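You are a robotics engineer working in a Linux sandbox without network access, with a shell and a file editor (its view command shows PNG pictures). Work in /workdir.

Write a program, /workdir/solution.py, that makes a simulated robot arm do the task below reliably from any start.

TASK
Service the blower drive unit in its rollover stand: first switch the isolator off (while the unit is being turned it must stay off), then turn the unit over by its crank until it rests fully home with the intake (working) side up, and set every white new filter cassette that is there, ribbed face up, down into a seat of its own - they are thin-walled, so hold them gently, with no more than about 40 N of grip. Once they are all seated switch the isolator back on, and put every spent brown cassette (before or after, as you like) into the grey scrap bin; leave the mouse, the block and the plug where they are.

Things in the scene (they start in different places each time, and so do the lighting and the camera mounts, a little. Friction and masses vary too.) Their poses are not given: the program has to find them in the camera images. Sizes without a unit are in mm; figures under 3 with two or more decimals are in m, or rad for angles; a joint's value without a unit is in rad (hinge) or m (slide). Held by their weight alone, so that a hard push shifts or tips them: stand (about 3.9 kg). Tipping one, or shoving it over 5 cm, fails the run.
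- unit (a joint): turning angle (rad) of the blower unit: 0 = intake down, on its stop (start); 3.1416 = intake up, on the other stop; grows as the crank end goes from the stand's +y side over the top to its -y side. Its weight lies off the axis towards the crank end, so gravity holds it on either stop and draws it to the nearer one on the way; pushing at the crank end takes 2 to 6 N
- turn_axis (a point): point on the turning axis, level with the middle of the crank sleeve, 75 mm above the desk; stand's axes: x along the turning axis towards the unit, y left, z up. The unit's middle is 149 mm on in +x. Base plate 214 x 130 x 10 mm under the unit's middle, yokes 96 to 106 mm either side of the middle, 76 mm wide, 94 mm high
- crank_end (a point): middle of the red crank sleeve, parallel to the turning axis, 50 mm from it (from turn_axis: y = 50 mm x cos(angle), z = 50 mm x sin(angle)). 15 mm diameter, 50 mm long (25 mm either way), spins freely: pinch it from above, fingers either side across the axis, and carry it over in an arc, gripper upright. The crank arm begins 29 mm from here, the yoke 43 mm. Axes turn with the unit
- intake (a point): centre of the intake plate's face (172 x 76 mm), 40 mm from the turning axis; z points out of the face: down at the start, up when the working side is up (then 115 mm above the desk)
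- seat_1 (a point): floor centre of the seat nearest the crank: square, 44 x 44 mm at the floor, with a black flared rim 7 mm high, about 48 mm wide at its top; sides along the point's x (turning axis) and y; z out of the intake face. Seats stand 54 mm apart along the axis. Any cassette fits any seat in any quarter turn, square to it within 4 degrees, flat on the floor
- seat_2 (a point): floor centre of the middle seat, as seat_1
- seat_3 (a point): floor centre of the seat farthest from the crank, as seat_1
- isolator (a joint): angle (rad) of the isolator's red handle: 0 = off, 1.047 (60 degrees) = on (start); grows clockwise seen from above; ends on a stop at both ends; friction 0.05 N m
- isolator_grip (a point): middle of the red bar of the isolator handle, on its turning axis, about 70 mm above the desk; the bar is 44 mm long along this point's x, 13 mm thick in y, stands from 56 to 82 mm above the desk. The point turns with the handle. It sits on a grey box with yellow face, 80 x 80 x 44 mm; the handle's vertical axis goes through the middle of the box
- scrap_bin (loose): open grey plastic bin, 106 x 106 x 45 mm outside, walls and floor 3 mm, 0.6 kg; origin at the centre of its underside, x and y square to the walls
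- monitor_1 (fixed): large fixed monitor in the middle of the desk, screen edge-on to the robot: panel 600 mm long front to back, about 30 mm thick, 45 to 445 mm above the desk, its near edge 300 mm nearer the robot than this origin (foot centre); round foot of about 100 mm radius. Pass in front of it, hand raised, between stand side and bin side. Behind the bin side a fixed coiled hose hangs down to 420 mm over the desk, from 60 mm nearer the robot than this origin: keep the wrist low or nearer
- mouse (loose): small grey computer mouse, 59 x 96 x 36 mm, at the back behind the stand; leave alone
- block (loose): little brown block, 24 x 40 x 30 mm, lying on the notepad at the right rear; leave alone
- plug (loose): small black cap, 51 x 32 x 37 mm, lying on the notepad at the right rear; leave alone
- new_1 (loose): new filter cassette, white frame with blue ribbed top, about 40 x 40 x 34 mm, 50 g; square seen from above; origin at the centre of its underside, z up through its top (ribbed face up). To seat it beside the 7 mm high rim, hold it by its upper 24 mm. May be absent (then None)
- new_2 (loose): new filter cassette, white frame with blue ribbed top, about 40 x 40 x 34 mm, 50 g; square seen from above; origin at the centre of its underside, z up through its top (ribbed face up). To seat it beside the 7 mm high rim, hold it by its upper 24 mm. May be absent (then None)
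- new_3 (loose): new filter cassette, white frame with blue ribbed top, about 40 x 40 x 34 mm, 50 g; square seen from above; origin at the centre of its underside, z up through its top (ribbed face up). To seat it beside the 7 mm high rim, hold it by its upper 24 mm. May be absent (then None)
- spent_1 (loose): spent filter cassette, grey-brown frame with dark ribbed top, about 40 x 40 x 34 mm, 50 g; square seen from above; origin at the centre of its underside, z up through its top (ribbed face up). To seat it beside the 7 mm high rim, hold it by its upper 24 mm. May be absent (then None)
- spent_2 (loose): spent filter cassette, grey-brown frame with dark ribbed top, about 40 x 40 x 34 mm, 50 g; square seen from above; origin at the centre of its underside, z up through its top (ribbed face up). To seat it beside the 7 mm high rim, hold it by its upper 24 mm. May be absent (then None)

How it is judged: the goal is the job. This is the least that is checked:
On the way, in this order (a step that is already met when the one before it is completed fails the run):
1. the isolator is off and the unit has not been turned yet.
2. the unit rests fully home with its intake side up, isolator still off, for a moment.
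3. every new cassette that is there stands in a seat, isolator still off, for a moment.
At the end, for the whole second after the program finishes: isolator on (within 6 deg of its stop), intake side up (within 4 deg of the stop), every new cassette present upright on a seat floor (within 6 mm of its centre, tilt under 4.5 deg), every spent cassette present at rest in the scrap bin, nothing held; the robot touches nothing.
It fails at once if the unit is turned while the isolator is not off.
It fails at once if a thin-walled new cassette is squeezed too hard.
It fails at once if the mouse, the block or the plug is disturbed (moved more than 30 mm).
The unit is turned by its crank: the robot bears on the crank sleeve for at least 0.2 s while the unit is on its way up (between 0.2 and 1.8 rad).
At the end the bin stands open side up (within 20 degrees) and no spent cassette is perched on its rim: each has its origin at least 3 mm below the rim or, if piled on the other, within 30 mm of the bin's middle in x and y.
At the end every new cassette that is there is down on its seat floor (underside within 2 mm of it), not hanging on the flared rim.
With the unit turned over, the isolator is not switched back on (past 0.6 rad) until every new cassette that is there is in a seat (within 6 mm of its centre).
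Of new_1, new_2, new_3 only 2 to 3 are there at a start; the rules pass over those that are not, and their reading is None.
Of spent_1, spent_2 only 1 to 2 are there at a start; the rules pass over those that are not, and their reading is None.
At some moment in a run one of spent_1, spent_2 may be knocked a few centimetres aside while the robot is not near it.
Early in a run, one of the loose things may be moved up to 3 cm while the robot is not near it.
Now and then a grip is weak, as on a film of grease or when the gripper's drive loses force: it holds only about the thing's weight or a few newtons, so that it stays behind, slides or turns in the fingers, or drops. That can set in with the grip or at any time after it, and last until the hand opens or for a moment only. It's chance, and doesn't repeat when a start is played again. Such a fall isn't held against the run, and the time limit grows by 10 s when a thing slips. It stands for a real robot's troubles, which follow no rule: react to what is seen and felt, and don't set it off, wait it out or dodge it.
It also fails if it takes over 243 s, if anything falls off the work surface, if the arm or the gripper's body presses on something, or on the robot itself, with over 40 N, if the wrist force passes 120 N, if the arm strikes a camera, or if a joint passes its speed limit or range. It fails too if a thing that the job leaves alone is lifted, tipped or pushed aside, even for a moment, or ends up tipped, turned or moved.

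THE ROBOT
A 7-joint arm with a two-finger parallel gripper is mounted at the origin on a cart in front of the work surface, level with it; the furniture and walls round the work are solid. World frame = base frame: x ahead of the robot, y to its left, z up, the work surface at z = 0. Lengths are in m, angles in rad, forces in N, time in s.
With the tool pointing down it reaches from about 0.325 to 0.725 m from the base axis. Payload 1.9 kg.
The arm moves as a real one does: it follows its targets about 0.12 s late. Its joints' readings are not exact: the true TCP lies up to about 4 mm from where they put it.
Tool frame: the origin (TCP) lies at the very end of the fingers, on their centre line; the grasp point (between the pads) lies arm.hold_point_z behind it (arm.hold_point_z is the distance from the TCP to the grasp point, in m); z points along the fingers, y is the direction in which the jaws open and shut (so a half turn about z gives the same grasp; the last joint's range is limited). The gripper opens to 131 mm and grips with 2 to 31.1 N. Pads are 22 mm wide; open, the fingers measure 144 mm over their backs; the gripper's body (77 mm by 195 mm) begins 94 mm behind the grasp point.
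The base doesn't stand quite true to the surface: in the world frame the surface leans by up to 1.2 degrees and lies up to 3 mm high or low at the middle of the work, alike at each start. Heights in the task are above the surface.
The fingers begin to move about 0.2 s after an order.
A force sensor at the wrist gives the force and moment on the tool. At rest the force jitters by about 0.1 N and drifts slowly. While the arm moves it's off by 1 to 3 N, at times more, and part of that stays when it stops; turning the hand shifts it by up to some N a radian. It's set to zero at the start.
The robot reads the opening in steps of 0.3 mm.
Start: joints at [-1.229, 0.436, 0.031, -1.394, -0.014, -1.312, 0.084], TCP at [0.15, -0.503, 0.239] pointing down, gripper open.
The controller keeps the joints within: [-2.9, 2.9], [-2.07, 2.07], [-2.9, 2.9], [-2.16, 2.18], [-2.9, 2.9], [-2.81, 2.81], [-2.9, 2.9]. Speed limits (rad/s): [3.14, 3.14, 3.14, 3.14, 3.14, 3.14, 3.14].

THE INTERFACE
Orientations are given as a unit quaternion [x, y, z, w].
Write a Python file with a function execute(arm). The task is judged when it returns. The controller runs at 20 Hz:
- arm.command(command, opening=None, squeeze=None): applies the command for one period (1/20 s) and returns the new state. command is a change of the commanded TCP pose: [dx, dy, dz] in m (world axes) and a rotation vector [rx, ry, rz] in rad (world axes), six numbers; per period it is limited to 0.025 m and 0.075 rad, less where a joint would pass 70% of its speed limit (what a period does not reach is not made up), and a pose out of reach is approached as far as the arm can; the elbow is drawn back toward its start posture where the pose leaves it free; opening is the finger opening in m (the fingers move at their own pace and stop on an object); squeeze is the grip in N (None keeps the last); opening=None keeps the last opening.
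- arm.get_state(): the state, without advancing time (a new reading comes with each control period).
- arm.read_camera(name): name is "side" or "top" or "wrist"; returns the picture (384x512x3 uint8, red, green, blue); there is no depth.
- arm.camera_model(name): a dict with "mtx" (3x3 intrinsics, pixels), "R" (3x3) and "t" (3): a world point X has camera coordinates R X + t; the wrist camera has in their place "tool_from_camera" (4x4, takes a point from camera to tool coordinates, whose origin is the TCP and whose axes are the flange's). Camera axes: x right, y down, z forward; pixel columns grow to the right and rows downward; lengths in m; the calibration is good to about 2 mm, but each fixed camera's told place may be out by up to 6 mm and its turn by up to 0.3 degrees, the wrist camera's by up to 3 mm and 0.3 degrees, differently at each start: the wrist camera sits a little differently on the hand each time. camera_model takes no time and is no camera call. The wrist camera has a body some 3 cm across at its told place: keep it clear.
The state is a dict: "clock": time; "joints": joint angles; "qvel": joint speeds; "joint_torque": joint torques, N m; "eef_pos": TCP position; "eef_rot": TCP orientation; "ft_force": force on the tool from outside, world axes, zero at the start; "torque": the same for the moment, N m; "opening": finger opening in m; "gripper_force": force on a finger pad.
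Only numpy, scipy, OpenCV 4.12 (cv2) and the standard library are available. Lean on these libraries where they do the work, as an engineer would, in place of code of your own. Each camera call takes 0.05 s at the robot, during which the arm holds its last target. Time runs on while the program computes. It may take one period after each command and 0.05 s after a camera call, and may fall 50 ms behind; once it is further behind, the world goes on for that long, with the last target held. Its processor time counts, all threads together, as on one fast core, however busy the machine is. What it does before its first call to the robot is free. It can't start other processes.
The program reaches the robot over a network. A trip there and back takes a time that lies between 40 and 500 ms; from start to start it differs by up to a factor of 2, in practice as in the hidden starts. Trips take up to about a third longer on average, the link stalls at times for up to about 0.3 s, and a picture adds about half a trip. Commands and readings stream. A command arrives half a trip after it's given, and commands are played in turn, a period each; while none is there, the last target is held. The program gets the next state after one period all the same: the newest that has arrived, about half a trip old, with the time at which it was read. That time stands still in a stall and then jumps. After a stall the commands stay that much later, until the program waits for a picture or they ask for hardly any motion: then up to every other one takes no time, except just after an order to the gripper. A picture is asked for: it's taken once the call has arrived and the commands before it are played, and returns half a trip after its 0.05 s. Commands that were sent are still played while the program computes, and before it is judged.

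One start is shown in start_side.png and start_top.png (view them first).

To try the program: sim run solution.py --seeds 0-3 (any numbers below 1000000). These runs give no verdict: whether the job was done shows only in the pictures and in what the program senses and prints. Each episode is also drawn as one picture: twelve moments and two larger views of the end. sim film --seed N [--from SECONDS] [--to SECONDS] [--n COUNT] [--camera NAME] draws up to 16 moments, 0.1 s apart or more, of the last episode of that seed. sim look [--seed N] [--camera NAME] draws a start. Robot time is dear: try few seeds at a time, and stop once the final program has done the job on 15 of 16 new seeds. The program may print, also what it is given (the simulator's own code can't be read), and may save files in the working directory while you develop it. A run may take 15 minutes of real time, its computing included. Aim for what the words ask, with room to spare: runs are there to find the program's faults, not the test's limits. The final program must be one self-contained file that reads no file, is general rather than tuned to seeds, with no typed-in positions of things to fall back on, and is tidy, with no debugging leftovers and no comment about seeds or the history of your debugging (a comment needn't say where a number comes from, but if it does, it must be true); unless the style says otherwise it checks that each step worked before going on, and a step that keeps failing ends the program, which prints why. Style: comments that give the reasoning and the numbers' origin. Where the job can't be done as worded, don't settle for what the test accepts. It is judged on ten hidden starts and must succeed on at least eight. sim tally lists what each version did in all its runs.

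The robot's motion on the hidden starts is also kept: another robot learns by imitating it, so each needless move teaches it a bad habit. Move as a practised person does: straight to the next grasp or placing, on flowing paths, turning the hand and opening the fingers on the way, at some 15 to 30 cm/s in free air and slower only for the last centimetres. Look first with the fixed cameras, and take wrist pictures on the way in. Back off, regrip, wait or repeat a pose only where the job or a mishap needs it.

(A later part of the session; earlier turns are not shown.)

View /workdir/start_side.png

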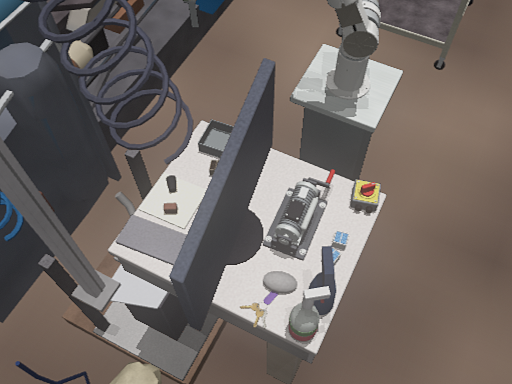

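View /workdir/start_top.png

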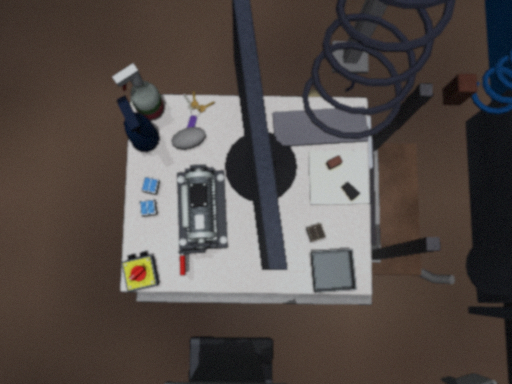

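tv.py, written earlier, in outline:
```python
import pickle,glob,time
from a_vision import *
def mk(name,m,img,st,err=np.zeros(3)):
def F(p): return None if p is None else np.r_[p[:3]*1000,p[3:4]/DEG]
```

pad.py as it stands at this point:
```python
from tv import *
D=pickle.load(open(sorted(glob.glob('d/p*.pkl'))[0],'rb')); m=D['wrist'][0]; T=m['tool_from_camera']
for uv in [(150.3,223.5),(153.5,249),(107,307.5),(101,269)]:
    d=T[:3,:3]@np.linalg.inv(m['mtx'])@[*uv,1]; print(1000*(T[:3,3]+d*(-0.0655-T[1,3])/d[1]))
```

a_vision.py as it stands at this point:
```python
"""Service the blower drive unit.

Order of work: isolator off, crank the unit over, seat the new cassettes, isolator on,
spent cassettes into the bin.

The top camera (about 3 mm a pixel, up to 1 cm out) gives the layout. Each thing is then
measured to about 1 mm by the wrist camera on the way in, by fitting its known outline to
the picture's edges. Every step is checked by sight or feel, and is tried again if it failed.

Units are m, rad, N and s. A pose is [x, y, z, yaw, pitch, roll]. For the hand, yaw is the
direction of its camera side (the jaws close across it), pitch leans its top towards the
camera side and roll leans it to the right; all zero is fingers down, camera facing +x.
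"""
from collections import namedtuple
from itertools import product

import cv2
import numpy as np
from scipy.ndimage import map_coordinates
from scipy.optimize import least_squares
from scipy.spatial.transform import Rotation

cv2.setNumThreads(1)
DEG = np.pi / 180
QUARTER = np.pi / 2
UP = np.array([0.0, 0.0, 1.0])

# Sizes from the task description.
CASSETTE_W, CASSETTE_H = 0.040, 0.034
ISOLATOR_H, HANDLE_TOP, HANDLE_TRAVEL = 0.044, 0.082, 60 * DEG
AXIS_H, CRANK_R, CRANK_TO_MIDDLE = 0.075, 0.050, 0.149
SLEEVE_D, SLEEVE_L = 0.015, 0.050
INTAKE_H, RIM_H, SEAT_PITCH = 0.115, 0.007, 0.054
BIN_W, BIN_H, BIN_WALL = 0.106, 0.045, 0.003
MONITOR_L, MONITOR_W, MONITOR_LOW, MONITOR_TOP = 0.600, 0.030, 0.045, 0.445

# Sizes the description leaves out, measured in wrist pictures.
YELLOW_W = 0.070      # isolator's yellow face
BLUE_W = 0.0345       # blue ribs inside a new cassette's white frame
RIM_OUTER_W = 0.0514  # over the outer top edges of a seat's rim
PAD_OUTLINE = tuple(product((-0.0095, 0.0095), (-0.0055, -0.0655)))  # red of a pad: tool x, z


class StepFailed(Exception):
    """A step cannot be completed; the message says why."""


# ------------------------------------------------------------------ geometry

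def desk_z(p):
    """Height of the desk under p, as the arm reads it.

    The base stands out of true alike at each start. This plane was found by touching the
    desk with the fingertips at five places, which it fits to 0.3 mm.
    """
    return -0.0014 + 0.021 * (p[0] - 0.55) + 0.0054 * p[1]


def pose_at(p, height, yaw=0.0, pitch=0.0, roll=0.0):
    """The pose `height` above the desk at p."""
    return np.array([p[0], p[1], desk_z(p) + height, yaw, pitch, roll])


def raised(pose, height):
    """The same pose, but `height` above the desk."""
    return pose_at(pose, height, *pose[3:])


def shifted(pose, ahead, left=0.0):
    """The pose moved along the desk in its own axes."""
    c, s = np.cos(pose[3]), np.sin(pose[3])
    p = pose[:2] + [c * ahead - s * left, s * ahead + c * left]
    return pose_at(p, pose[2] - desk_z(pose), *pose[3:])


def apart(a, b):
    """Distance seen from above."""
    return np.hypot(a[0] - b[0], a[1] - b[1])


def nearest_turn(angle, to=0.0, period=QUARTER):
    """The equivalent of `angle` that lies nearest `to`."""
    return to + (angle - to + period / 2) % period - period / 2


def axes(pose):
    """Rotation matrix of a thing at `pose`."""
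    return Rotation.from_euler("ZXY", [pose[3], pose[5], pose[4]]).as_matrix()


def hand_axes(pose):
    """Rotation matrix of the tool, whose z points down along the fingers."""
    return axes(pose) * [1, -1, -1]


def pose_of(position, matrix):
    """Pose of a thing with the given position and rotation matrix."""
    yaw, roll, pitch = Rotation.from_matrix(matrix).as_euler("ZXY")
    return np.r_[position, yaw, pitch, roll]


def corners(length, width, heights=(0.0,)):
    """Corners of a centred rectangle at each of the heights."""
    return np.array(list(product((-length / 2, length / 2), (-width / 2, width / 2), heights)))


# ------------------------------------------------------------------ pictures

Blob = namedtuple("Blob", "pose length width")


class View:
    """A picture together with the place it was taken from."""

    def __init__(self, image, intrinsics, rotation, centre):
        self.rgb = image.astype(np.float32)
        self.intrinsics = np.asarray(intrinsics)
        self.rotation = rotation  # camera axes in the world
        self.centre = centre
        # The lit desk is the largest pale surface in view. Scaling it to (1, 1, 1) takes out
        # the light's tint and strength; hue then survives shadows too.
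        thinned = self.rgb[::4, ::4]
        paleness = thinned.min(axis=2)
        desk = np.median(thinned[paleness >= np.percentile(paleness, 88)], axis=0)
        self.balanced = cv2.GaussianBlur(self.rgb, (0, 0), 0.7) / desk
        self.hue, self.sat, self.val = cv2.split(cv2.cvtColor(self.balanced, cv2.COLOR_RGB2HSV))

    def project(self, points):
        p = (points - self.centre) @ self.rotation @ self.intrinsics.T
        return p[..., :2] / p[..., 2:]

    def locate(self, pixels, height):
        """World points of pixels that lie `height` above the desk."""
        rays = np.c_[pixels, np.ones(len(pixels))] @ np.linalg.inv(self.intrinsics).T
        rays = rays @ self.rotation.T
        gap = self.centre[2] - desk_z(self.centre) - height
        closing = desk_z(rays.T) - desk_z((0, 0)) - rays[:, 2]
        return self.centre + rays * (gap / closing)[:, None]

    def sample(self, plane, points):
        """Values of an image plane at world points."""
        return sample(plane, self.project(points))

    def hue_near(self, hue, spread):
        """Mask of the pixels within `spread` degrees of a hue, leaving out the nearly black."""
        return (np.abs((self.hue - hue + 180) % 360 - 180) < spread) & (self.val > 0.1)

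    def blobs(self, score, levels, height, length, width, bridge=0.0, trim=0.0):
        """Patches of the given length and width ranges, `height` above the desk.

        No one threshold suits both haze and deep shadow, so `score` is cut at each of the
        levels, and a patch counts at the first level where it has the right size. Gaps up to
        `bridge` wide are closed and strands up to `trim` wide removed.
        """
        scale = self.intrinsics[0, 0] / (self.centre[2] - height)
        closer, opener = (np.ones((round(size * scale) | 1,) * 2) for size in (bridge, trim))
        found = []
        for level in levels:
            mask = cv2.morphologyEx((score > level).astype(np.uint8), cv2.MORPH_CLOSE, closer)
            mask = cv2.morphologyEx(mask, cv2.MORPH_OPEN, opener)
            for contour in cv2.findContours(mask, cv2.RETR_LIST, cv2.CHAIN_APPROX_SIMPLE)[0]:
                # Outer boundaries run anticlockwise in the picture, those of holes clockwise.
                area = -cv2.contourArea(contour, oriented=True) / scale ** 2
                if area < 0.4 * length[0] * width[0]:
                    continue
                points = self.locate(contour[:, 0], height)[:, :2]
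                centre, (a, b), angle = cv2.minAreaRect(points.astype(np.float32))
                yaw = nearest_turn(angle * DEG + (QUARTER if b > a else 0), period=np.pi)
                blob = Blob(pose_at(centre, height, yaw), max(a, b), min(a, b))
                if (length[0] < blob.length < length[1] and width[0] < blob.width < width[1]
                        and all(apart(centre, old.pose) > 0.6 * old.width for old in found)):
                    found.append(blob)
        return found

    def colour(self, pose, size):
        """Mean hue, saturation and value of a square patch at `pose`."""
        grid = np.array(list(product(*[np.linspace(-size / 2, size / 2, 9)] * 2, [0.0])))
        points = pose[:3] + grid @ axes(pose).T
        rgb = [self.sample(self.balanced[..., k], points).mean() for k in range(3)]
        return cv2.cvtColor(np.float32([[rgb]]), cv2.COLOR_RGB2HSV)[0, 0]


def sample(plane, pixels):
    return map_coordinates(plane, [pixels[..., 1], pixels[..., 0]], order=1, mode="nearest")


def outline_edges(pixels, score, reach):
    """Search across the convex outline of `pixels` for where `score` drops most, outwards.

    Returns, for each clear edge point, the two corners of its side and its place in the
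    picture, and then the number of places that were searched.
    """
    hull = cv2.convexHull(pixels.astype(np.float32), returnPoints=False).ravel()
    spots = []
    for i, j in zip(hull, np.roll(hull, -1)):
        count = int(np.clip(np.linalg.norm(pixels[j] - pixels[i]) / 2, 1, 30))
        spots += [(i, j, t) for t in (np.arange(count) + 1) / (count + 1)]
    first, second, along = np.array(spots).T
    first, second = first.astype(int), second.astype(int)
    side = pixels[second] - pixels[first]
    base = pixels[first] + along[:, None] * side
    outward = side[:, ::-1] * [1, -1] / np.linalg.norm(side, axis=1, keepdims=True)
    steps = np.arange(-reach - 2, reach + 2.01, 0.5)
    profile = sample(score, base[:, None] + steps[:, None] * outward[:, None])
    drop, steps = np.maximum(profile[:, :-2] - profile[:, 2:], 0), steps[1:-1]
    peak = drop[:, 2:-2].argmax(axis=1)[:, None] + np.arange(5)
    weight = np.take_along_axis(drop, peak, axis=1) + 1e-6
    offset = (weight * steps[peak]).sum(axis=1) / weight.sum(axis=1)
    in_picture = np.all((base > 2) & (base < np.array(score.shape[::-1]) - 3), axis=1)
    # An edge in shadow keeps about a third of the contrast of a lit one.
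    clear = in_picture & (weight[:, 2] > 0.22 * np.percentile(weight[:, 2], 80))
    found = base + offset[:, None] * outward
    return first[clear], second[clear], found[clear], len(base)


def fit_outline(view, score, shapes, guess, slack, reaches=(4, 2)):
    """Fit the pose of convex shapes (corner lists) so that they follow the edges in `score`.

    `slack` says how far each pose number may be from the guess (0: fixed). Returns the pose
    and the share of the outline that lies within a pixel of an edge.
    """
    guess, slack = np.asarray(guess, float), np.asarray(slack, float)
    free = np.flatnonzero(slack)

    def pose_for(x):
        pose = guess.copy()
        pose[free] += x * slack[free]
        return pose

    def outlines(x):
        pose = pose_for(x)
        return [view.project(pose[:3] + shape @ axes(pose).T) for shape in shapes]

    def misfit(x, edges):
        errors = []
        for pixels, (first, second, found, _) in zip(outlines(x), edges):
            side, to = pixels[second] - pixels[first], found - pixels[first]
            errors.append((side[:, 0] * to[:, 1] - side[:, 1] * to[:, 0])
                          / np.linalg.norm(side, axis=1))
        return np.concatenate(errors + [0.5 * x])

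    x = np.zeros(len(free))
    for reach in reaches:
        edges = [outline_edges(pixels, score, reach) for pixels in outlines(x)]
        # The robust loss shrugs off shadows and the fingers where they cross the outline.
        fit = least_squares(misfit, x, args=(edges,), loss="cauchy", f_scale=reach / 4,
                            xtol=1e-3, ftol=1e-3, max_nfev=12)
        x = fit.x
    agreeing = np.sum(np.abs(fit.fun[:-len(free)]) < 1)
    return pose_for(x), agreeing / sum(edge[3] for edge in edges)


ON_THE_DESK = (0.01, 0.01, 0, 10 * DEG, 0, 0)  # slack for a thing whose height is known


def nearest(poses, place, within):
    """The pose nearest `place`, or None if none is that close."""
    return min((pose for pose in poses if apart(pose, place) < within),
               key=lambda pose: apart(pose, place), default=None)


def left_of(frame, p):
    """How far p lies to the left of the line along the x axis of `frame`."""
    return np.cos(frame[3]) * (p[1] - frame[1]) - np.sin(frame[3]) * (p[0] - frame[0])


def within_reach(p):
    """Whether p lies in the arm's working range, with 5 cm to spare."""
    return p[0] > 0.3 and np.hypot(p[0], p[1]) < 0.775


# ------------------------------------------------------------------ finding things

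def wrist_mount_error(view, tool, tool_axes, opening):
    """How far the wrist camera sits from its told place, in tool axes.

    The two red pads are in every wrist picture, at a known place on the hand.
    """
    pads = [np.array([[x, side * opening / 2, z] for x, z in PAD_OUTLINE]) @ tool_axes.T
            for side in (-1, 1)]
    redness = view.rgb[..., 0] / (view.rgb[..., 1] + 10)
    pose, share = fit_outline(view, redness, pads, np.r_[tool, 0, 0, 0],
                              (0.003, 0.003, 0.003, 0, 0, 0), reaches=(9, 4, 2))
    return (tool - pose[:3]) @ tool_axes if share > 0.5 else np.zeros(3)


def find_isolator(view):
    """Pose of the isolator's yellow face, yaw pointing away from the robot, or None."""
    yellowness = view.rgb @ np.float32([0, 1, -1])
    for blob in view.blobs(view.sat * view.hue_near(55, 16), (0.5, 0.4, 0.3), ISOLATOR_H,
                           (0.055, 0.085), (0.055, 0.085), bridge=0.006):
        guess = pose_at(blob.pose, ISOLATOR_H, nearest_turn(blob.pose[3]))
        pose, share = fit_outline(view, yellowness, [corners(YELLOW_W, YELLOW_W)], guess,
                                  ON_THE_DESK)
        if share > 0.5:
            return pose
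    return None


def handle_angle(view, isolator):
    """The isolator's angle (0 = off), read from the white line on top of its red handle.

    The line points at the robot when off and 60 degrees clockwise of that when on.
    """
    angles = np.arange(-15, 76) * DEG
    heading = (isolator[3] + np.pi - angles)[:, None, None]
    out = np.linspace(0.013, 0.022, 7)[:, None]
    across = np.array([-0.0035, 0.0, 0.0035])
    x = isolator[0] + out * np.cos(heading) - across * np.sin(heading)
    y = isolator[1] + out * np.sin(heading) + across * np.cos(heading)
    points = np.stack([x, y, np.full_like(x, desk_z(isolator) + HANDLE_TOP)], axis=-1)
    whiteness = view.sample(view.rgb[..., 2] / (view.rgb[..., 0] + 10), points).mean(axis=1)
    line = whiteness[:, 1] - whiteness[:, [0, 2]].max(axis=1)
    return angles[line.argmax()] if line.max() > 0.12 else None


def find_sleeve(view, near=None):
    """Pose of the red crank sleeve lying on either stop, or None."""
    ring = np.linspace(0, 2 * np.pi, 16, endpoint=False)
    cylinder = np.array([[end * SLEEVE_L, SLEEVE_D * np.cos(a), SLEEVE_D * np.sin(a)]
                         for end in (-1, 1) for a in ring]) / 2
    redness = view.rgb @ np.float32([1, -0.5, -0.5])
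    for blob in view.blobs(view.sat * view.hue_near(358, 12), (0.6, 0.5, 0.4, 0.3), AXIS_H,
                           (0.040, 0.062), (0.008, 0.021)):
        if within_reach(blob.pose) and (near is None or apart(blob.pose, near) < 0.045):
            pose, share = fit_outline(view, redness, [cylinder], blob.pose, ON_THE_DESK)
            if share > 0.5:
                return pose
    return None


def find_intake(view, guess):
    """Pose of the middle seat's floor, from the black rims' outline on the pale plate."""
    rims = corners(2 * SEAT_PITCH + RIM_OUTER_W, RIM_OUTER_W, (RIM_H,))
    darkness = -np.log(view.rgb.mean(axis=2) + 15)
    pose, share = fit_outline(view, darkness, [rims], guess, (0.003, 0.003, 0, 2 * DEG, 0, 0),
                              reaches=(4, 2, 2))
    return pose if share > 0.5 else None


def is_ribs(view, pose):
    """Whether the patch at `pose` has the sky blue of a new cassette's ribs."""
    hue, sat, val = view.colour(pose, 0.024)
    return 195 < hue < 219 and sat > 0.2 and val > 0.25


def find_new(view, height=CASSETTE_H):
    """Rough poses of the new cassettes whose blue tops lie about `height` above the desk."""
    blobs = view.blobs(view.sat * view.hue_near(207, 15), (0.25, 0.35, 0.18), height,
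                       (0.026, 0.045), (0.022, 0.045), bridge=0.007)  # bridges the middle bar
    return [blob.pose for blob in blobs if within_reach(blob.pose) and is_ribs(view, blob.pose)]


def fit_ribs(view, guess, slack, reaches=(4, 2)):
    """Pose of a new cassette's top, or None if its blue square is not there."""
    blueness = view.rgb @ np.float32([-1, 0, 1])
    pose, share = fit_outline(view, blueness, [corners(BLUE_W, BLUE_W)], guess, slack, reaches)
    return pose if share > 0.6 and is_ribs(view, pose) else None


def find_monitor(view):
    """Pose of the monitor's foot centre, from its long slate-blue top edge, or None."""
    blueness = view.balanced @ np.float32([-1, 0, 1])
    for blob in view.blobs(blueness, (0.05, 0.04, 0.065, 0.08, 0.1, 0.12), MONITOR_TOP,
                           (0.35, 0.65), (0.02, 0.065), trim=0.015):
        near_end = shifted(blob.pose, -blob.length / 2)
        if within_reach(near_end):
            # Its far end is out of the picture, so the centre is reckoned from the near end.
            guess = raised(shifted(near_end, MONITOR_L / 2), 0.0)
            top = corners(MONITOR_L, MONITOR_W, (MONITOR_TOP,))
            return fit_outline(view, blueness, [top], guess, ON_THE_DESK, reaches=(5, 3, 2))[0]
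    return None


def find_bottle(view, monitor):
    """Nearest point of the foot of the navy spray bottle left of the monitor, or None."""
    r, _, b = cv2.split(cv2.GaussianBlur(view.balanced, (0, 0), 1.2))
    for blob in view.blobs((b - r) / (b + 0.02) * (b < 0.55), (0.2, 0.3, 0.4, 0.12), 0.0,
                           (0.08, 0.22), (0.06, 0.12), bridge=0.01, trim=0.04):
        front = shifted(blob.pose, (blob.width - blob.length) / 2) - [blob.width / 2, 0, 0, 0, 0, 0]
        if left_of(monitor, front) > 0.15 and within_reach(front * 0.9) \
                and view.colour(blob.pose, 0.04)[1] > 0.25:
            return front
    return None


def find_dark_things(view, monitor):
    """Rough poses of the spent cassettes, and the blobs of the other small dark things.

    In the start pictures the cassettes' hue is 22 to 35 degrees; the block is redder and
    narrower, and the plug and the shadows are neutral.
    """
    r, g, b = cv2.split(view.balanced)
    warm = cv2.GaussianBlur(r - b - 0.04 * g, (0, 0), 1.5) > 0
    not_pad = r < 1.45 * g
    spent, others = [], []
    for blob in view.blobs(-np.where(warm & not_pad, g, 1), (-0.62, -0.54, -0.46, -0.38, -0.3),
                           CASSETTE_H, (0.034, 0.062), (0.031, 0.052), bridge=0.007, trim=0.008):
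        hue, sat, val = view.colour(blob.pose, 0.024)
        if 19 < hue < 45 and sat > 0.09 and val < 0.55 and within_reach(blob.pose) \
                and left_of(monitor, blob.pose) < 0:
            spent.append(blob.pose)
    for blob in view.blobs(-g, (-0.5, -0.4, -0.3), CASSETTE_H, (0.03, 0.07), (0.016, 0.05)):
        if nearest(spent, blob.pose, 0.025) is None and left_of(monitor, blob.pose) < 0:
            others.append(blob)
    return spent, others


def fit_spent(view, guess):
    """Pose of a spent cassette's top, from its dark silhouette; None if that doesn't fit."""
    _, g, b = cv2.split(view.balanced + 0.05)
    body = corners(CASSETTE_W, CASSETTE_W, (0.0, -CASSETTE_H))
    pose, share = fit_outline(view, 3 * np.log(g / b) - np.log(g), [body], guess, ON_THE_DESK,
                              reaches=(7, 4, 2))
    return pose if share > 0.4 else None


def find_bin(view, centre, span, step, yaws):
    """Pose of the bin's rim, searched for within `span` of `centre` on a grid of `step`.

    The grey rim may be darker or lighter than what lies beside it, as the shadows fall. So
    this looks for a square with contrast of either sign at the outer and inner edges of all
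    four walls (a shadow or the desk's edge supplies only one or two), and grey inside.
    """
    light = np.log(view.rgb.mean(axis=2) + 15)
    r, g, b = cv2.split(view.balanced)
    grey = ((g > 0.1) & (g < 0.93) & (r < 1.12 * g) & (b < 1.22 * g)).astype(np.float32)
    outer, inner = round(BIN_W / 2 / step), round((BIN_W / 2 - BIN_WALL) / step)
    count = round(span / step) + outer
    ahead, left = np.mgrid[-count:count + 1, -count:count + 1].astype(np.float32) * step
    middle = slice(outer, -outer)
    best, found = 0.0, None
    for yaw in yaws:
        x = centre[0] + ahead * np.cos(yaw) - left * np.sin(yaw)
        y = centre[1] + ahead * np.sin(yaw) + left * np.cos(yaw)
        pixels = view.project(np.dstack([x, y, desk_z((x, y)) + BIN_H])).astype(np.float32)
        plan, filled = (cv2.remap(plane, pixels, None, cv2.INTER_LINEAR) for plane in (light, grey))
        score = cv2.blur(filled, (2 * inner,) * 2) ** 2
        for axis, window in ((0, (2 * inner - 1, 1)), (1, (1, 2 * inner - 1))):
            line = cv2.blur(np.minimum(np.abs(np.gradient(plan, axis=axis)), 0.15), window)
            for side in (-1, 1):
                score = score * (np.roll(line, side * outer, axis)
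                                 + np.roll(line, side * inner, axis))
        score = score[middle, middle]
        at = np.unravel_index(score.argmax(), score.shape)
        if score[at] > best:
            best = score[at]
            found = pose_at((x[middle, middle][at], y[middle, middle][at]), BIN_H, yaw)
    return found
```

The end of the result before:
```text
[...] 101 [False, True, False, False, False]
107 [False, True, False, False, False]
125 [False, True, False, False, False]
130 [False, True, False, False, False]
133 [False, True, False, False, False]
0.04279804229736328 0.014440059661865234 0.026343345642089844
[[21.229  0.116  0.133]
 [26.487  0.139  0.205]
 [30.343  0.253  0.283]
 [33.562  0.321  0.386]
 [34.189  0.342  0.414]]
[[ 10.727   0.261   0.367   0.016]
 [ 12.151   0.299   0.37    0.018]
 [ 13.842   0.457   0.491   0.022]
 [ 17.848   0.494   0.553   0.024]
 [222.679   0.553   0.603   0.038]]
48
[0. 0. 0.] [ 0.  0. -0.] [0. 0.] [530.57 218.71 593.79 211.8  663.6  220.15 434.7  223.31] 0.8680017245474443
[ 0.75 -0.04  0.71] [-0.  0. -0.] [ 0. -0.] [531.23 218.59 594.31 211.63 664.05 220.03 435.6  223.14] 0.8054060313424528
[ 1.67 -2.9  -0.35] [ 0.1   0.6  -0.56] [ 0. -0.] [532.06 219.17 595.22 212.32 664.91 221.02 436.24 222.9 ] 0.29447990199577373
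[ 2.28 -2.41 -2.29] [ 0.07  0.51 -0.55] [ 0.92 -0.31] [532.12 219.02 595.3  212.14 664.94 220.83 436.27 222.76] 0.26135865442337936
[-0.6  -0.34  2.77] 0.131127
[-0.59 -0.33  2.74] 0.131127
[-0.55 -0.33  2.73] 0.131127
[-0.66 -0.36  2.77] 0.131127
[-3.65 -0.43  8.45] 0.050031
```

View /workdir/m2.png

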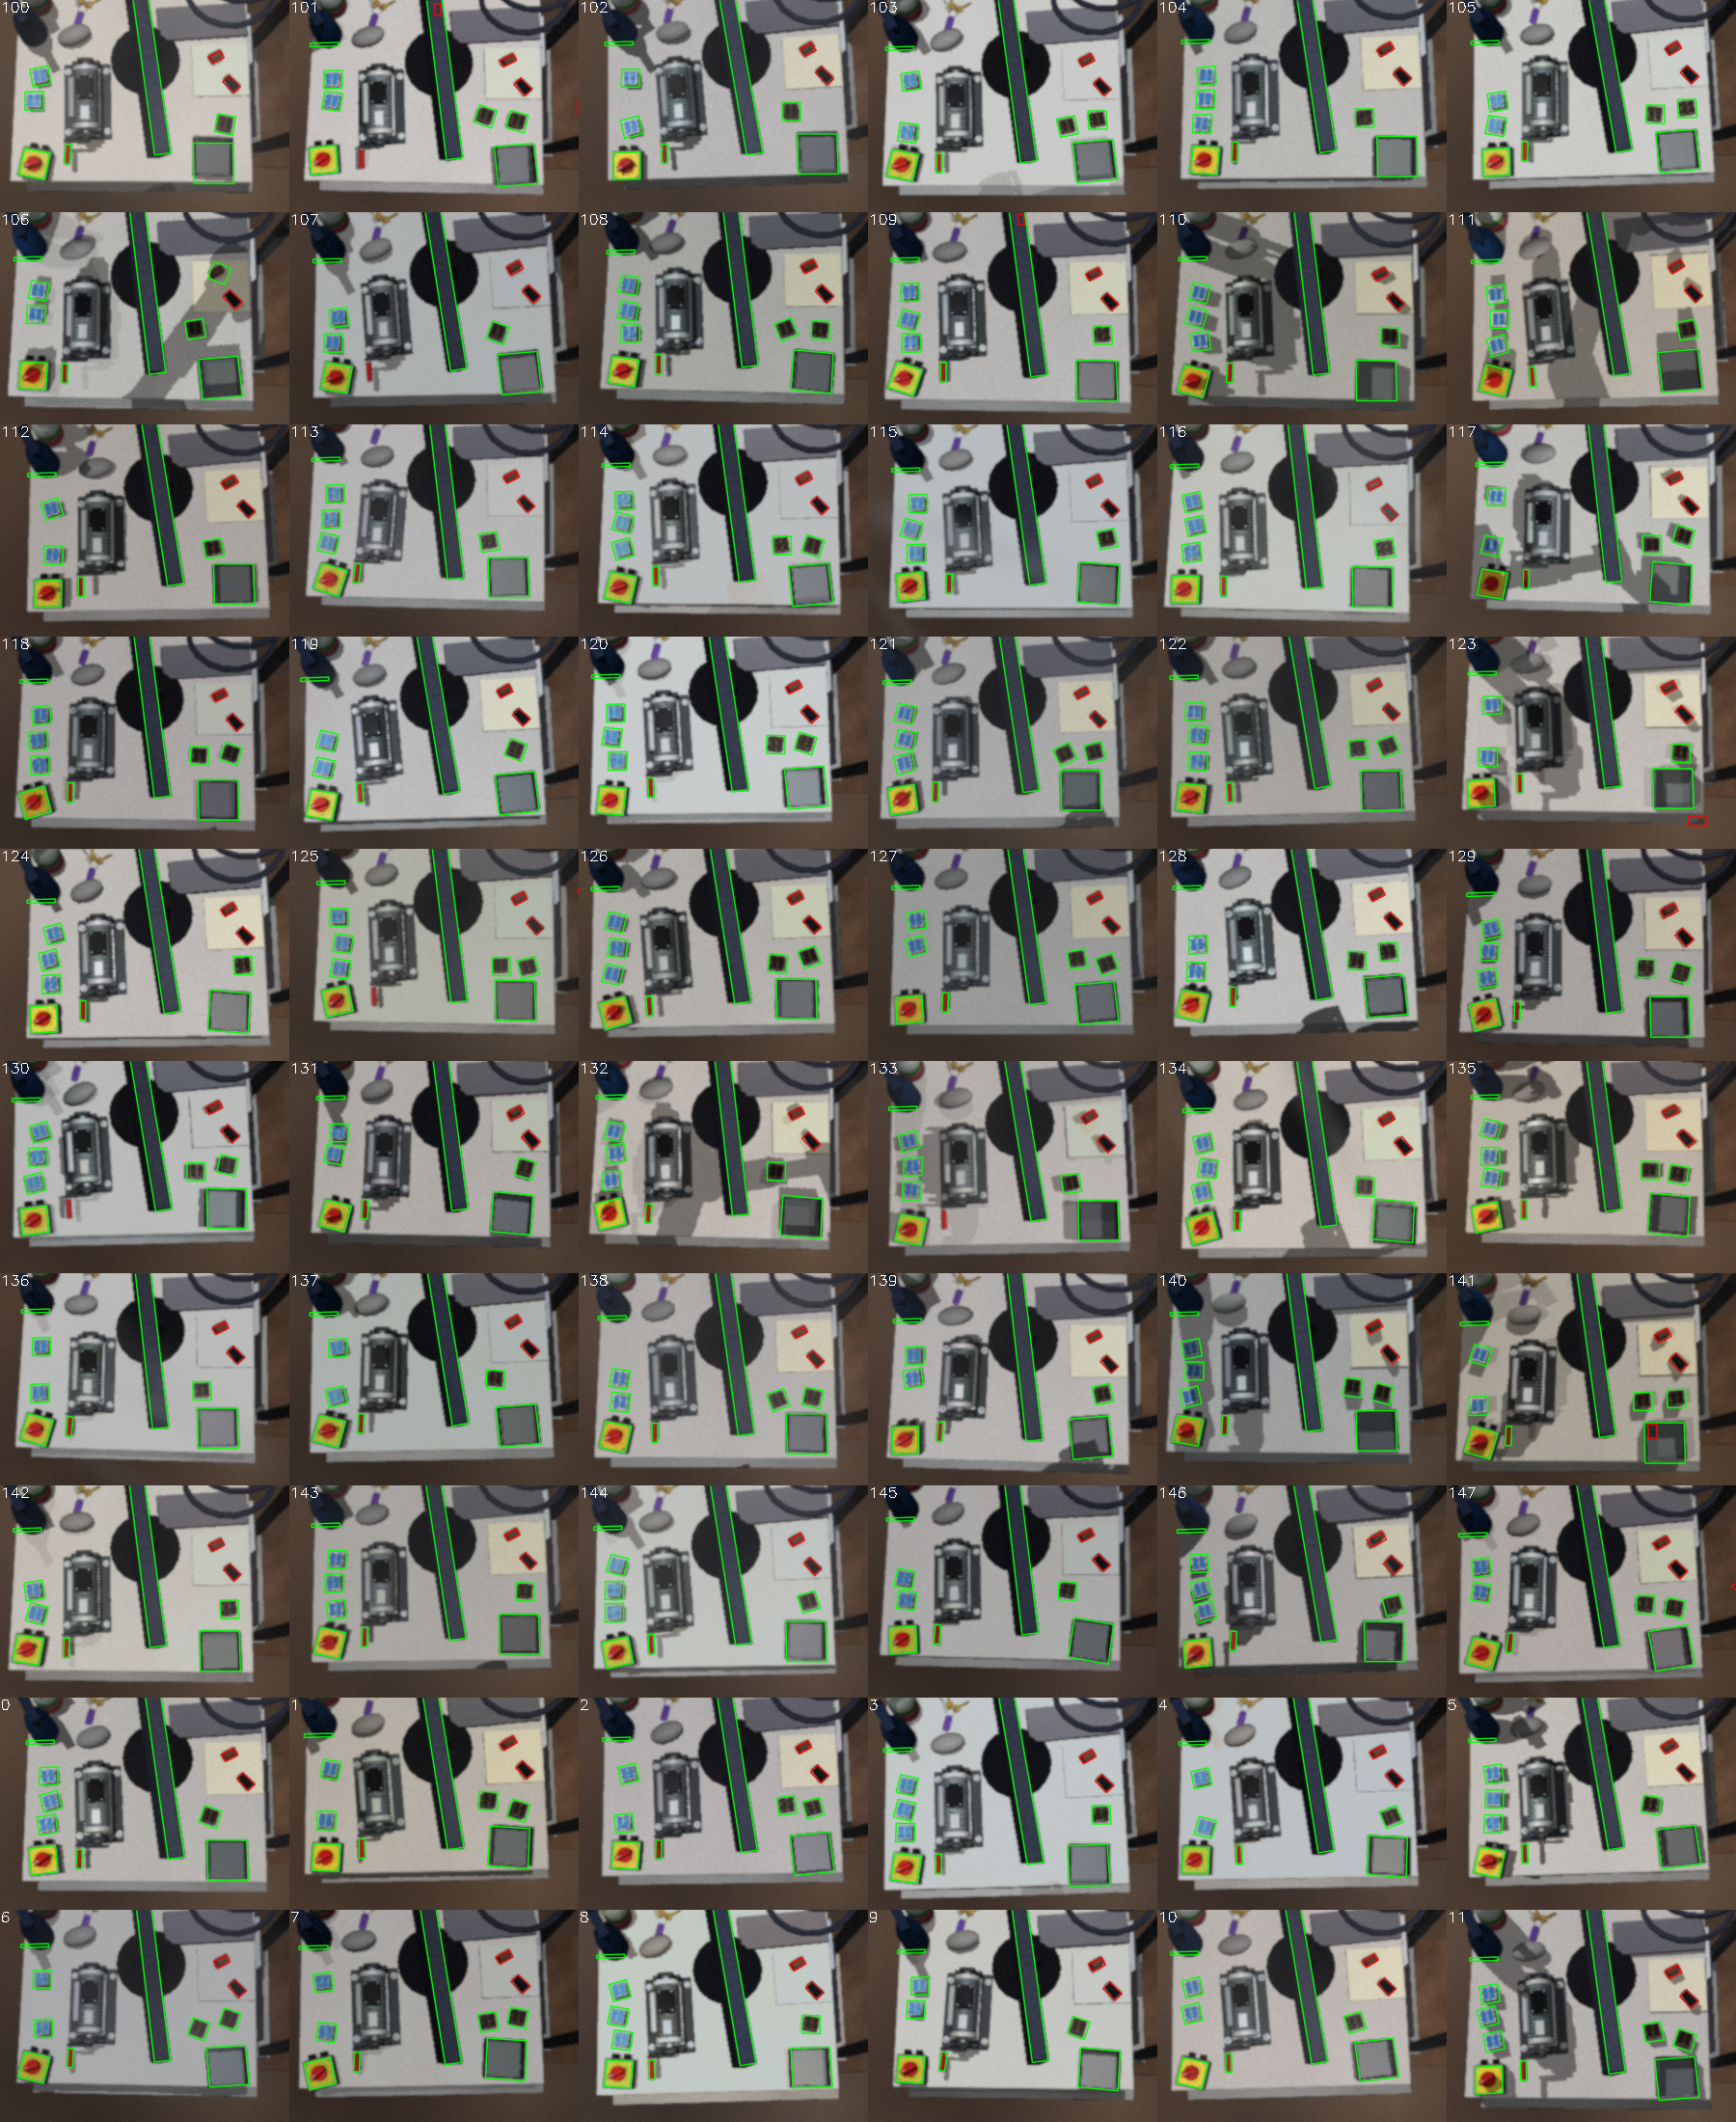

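```bash
cd /workdir; cat > pad.py <<'E'
from tv import *
pics=[p for f in('ex1','ex2') for p in pickle.load(open(f'd/{f}.pkl','rb'))[1] if p[0]=='wrist' and p[3]['opening']>0.04]
def shapes(x,o): return [np.array(list(product((-x[3],x[3]),(s*(o/2+x[7]),s*(o/2+x[6])),(x[4],x[5])))) for s in(-1,1)]
V=[View(p[2],p[1]['mtx'],p[1]['tool_from_camera'][:3,:3],p[1]['tool_from_camera'][:3,3]) for p in pics]
def px(x,i): return [V[i].project(s-x[:3]) for s in shapes(x,pics[i][3]['opening'])]
def res(x,E):
    out=[]
    for i,e in enumerate(E):
        for p,(a,b,f,_) in zip(px(x,i),e):
            s,t=p[b]-p[a],f-p[a]; out+=list((s[:,0]*t[:,1]-s[:,1]*t[:,0])/np.linalg.norm(s,axis=1))
    return np.r_[out,x[7]*1e6]
x=np.array([0,0,0,.0095,-.0055,-.0655,.0015,0])
for r in (4,2,2,2):
    E=[[outline_edges(p,v.rgb[...,0]/(v.rgb[...,1]+10),r) for p in px(x,i)] for i,v in enumerate(V)]
    f=least_squares(res,x,args=(E,),loss='cauchy',f_scale=.5,x_scale=1e-3); x=f.x; print((x*1000).round(2).tolist(),np.median(abs(f.fun)))
E
python3 pad.py; cat > t4.py <<'E'
from tv import *
import a_vision
P=pickle.load(open(sorted(glob.glob('d/p*.pkl'))[0],'rb'))
o=a_vision.fit_outline
def w(*a,**k):
    r=o(*a,**k); print(F(a[3]),F(r[0]),r[1]); return r
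a_vision.fit_outline=w
for s in (101,107,125,130,133,102):
    v=mk('top',P['top'][0],cv2.imread(f'looks/top_{s}.png')[...,::-1],None); print(s); find_sleeve(v)
E
python3 t4.py
```

```text
[1.16, -0.23, 1239.41, 9.32, 1234.98, 1174.88, 2.25, 0.0] 0.4072967827937903
[1.17, -0.23, 276.15, 9.38, 271.78, 211.48, 2.22, 0.0] 0.3913644023698817
[1.18, -0.23, -148.79, 9.38, -153.17, -213.44, 2.22, 0.0] 0.3932556461410496
[1.18, -0.23, -90.67, 9.38, -95.03, -155.33, 2.22, 0.0] 0.3932980059563411
101
[448.6 139.9  72.2   1.3] [450.6 140.1  72.2   0.5] 0.5
107
[447.4 119.8  72.1   1.3] [446.  119.4  72.1  -1.7] 0.5
125
[479.6 107.2  72.7   6.8] [477.2 105.5  72.7   4.8] 0.5
130
[478.4 148.4  72.9   7.1] [479.5 150.2  72.9   3.7] 0.5
133
[451.1 127.4  72.2   1.3] [451.8 126.8  72.2   1.3] 0.5
102
[464.8 105.1  72.4   1.1] [463.7 104.9  72.4  -1.4] 0.6111111111111112
```

```bash
cd /workdir; python3 - <<'E'
s=open('a_vision.py').read()
s=s.replace('''PAD_OUTLINE = tuple(product((-0.0095, 0.0095), (-0.0055, -0.0655)))  # red of a pad: tool x, z''','''PAD_X, PAD_Y, PAD_Z = (-0.0094, 0.0094), (0.0, 0.0022), (-0.0044, -0.0647)  # a pad's red layer''')
s=s.replace('''    pads = [np.array([[x, side * opening / 2, z] for x, z in PAD_OUTLINE]) @ tool_axes.T
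            for side in (-1, 1)]''','''    pad = np.array(list(product(PAD_X, PAD_Y, PAD_Z))) + [0, opening / 2, 0]
    pads = [pad * [1, side, 1] @ tool_axes.T for side in (-1, 1)]''')
s=s.replace("int(np.clip(np.linalg.norm(pixels[j] - pixels[i]) / 2, 1, 30))","min(int(np.linalg.norm(pixels[j] - pixels[i]) / 1.5), 30)")
s=s.replace('''[cylinder], blob.pose, ON_THE_DESK)
            if share > 0.5''','''[cylinder], blob.pose, ON_THE_DESK)
            if share > 0.4''')
s=s.replace("if 19 < hue < 45","if 23 < hue < 45").replace("is 22 to 35 degrees; the block is redder","is 26 to 35 degrees; the block is redder")
s=s.replace("(0.08, 0.22), (0.06, 0.12), bridge=0.01, trim=0.04","(0.07, 0.22), (0.055, 0.12), bridge=0.01, trim=0.03").replace("0.04)[1] > 0.25","0.04)[1] > 0.15").replace("(0.2, 0.3, 0.4, 0.12)","(0.2, 0.3, 0.4, 0.12, 0.08)")
open('a_vision.py','w').write(s)
E
python3 t3.py; python3 - <<'E'
from tv import *
L=[]
for p in sorted(glob.glob('d/p*.pkl')):
    D=pickle.load(open(p,'rb')); st=D['s']; v=mk('wrist',D['wrist'][0],D['wrist'][1][0],st)
    L.append(1000*wrist_mount_error(v,st['eef_pos'],Rotation.from_quat(st['eef_rot']).as_matrix(),st['opening']))
print(np.array(L).T,np.mean(L,0))
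err=L[0]/1000
for f in ('ex1','ex2'):
  for i,p in enumerate(pickle.load(open(f'd/{f}.pkl','rb'))[1]):
    if p[0]!='wrist': continue
    v=mk(*p,err); iso=find_isolator(v); a=handle_angle(v,iso) if iso is not None else None
    print(f,i,F(iso),a and round(a/DEG),F(find_sleeve(v)),[F(fit_ribs(v,q,(.01,.01,.01,.2,0,0))) for q in find_new(v)])
    if f=='ex2' and i in(8,9): print('  intake',F(find_intake(v,pose_at((.587,.081),.115,.03))))
    if f=='ex1' and i in(1,14,15):
        sp,_=find_dark_things(v,pose_at((.72,-.064),0,.13)); print('  sp',[(F(q),F(fit_spent(v,q))) for q in sp],F(find_bin(v,(.44,-.27),.03,.001,np.arange(-10,11,2)*DEG)))
E
```

```text
0.04282236099243164 0.014486312866210938 0.02820730209350586
[[23.573  0.116  0.133]
 [26.757  0.139  0.205]
 [30.406  0.253  0.281]
 [33.573  0.321  0.386]
 [34.189  0.342  0.414]]
[[ 10.727   0.261   0.305   0.016]
 [ 12.167   0.3     0.368   0.018]
 [ 13.845   0.456   0.491   0.022]
 [ 17.507   0.494   0.553   0.025]
 [222.679   0.553   0.603   0.038]]
[[ 1.3  0.7 -0.6 -1.1 -2.6  1.7 -0.3 -0.3  0.2 -0.6  1.3  1.9]
 [-0.2  2.7  0.6  0.6  0.   0.2 -0.3  1.4  1.8 -0.6  2.6 -0.2]
 [-0.1 -0.3  0.4 -2.8 -1.8 -1.   1.6 -0.2 -0.2  0.1 -2.3 -1.7]] [ 0.1  0.7 -0.7]
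ex1 1 None None None []
  sp [(array([ 556.4, -227.9,   31.5,  -19.3]), None)] [ 442.  -270.    39.9    0. ]
ex1 2 [440.5 225.8  41.5   7.5] None [441.5 125.8  72.    2.7] []
ex1 3 [437.  224.1  41.4   7.1] 56 [437.9 124.6  71.9   1.6] [array([534.9, 221.4,  25.8,   7.5])]
ex1 5 [435.6 223.4  41.4   7. ] 57 [436.9 124.1  71.9   3.1] [array([532.4, 219.1,  26.5, -82.8]), None]
ex1 6 [435.2 222.5  41.4   7. ] 57 [435.8 124.   71.9   1.8] [array([531.6, 217.3,  26.7, -82.6]), array([595.8, 209.7,  28.7,  16.4])]
ex1 7 [436.7 223.9  41.4   7.1] 57 [437.2 123.   71.9   3.8] [array([533.2, 220.3,  29. , -82.4]), array([596.9, 212.2,  31.6,  16.8])]
ex1 10 None None [432.1 125.3  71.9   3.7] [array([530.6, 223.4,  25.1, -82.2]), array([595.5, 215.3,  27.4,  16.9]), array([666.7, 222.7,  31.1, -81.4])]
ex1 11 [434.5 224.7  41.4   7.3] 59 [439.9 124.7  71.8   0.4] [array([527.4, 220.7,  23.6,   7.9]), array([592.8, 212.8,  25.1,  16.9]), array([664.6, 220.9,  29.5,   8.5])]
ex1 13 None None None [array([527.8, 219.9,  26.1,   7.6]), array([592.9, 212. ,  27.2, -73.3]), array([664.6, 220. ,  30.5,   8.4])]
ex1 14 None None None []
  sp [(array([ 559.7, -229.5,   31.6,   70.3]), array([ 564.4, -223.8,   31.6,   64.5]))] [ 443.  -271.    39.9    0. ]
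ex1 15 None None None []
  sp [] [ 443.  -270.    39.9    0. ]
ex2 0 [436.1 223.8  41.4   7.1] 56 [436.9 124.2  71.9   2.4] [array([532.9, 220.2,  27.7, -82.6]), array([596.7, 212.1,  30.5, -73.2]), array([667.1, 220. ,  32.9,   8.3])]
ex2 1 [436.1 223.2  41.4   7.1] 56 [436.6 124.1  71.9   1.8] [array([532.7, 219.3,  29.6, -82.4]), array([596.2, 211.3,  32.1,  16.6])]
ex2 2 [435.4 222.1  41.4   7. ] -1 [436.4 123.4  71.9   2.3] [array([531.8, 217.3,  28.5, -82.7])]
ex2 3 [435.5 222.7  41.4   7. ] -1 [436.3 123.   71.9   3.1] [array([531.7, 218.1,  28.8,   7.1]), array([596.2, 210.1,  28.1, -73.4])]
ex2 4 [436.4 223.5  41.4   7.1] -3 [436.2 123.1  71.9   2. ] [array([532.8, 219.6,  29.6, -82.4]), array([597.2, 212.2,  29.1, -73.2])]
ex2 5 [436.7 222.9  41.4   7. ] -3 [437.7 123.   71.9   2.3] [array([533. , 218.9,  30.7, -82.3])]
ex2 6 None None [444.2  23.8  71.5   1.3] []
ex2 8 [436.2 225.1  41.4   7.1] -4 None [array([531.9, 221.8,  27.2, -82.3]), array([596.4, 213.7,  29.7,  17. ]), array([667.1, 221.3,  32.4,   8.3])]
  intake [591.5  80.  114.8   1.7]
ex2 9 None None [438.2  25.9  71.5   1.3] [array([529.5, 223.7,  25.7, -82.1]), array([594.8, 215.3,  28.5, -72.9]), array([666.3, 222.7,  31.7, -81.5])]
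  intake [586.6  80.2 114.8   1.8]
ex2 12 [434.4 225.   41.4   7.4] -1 None [array([524.8, 221.1,  19.5, -82.1]), array([590.2, 213.5,  20.2, -72.5]), array([663.3, 221.5,  25.3, -81.3])]
ex2 13 [434.1 223.9  41.4   7.1] -2 None [array([526.8, 218.4,  21.9,   7.5]), array([592.4, 210.7,  24.2, -73.2]), array([664.3, 219.1,  25.8,   8.4])]
```

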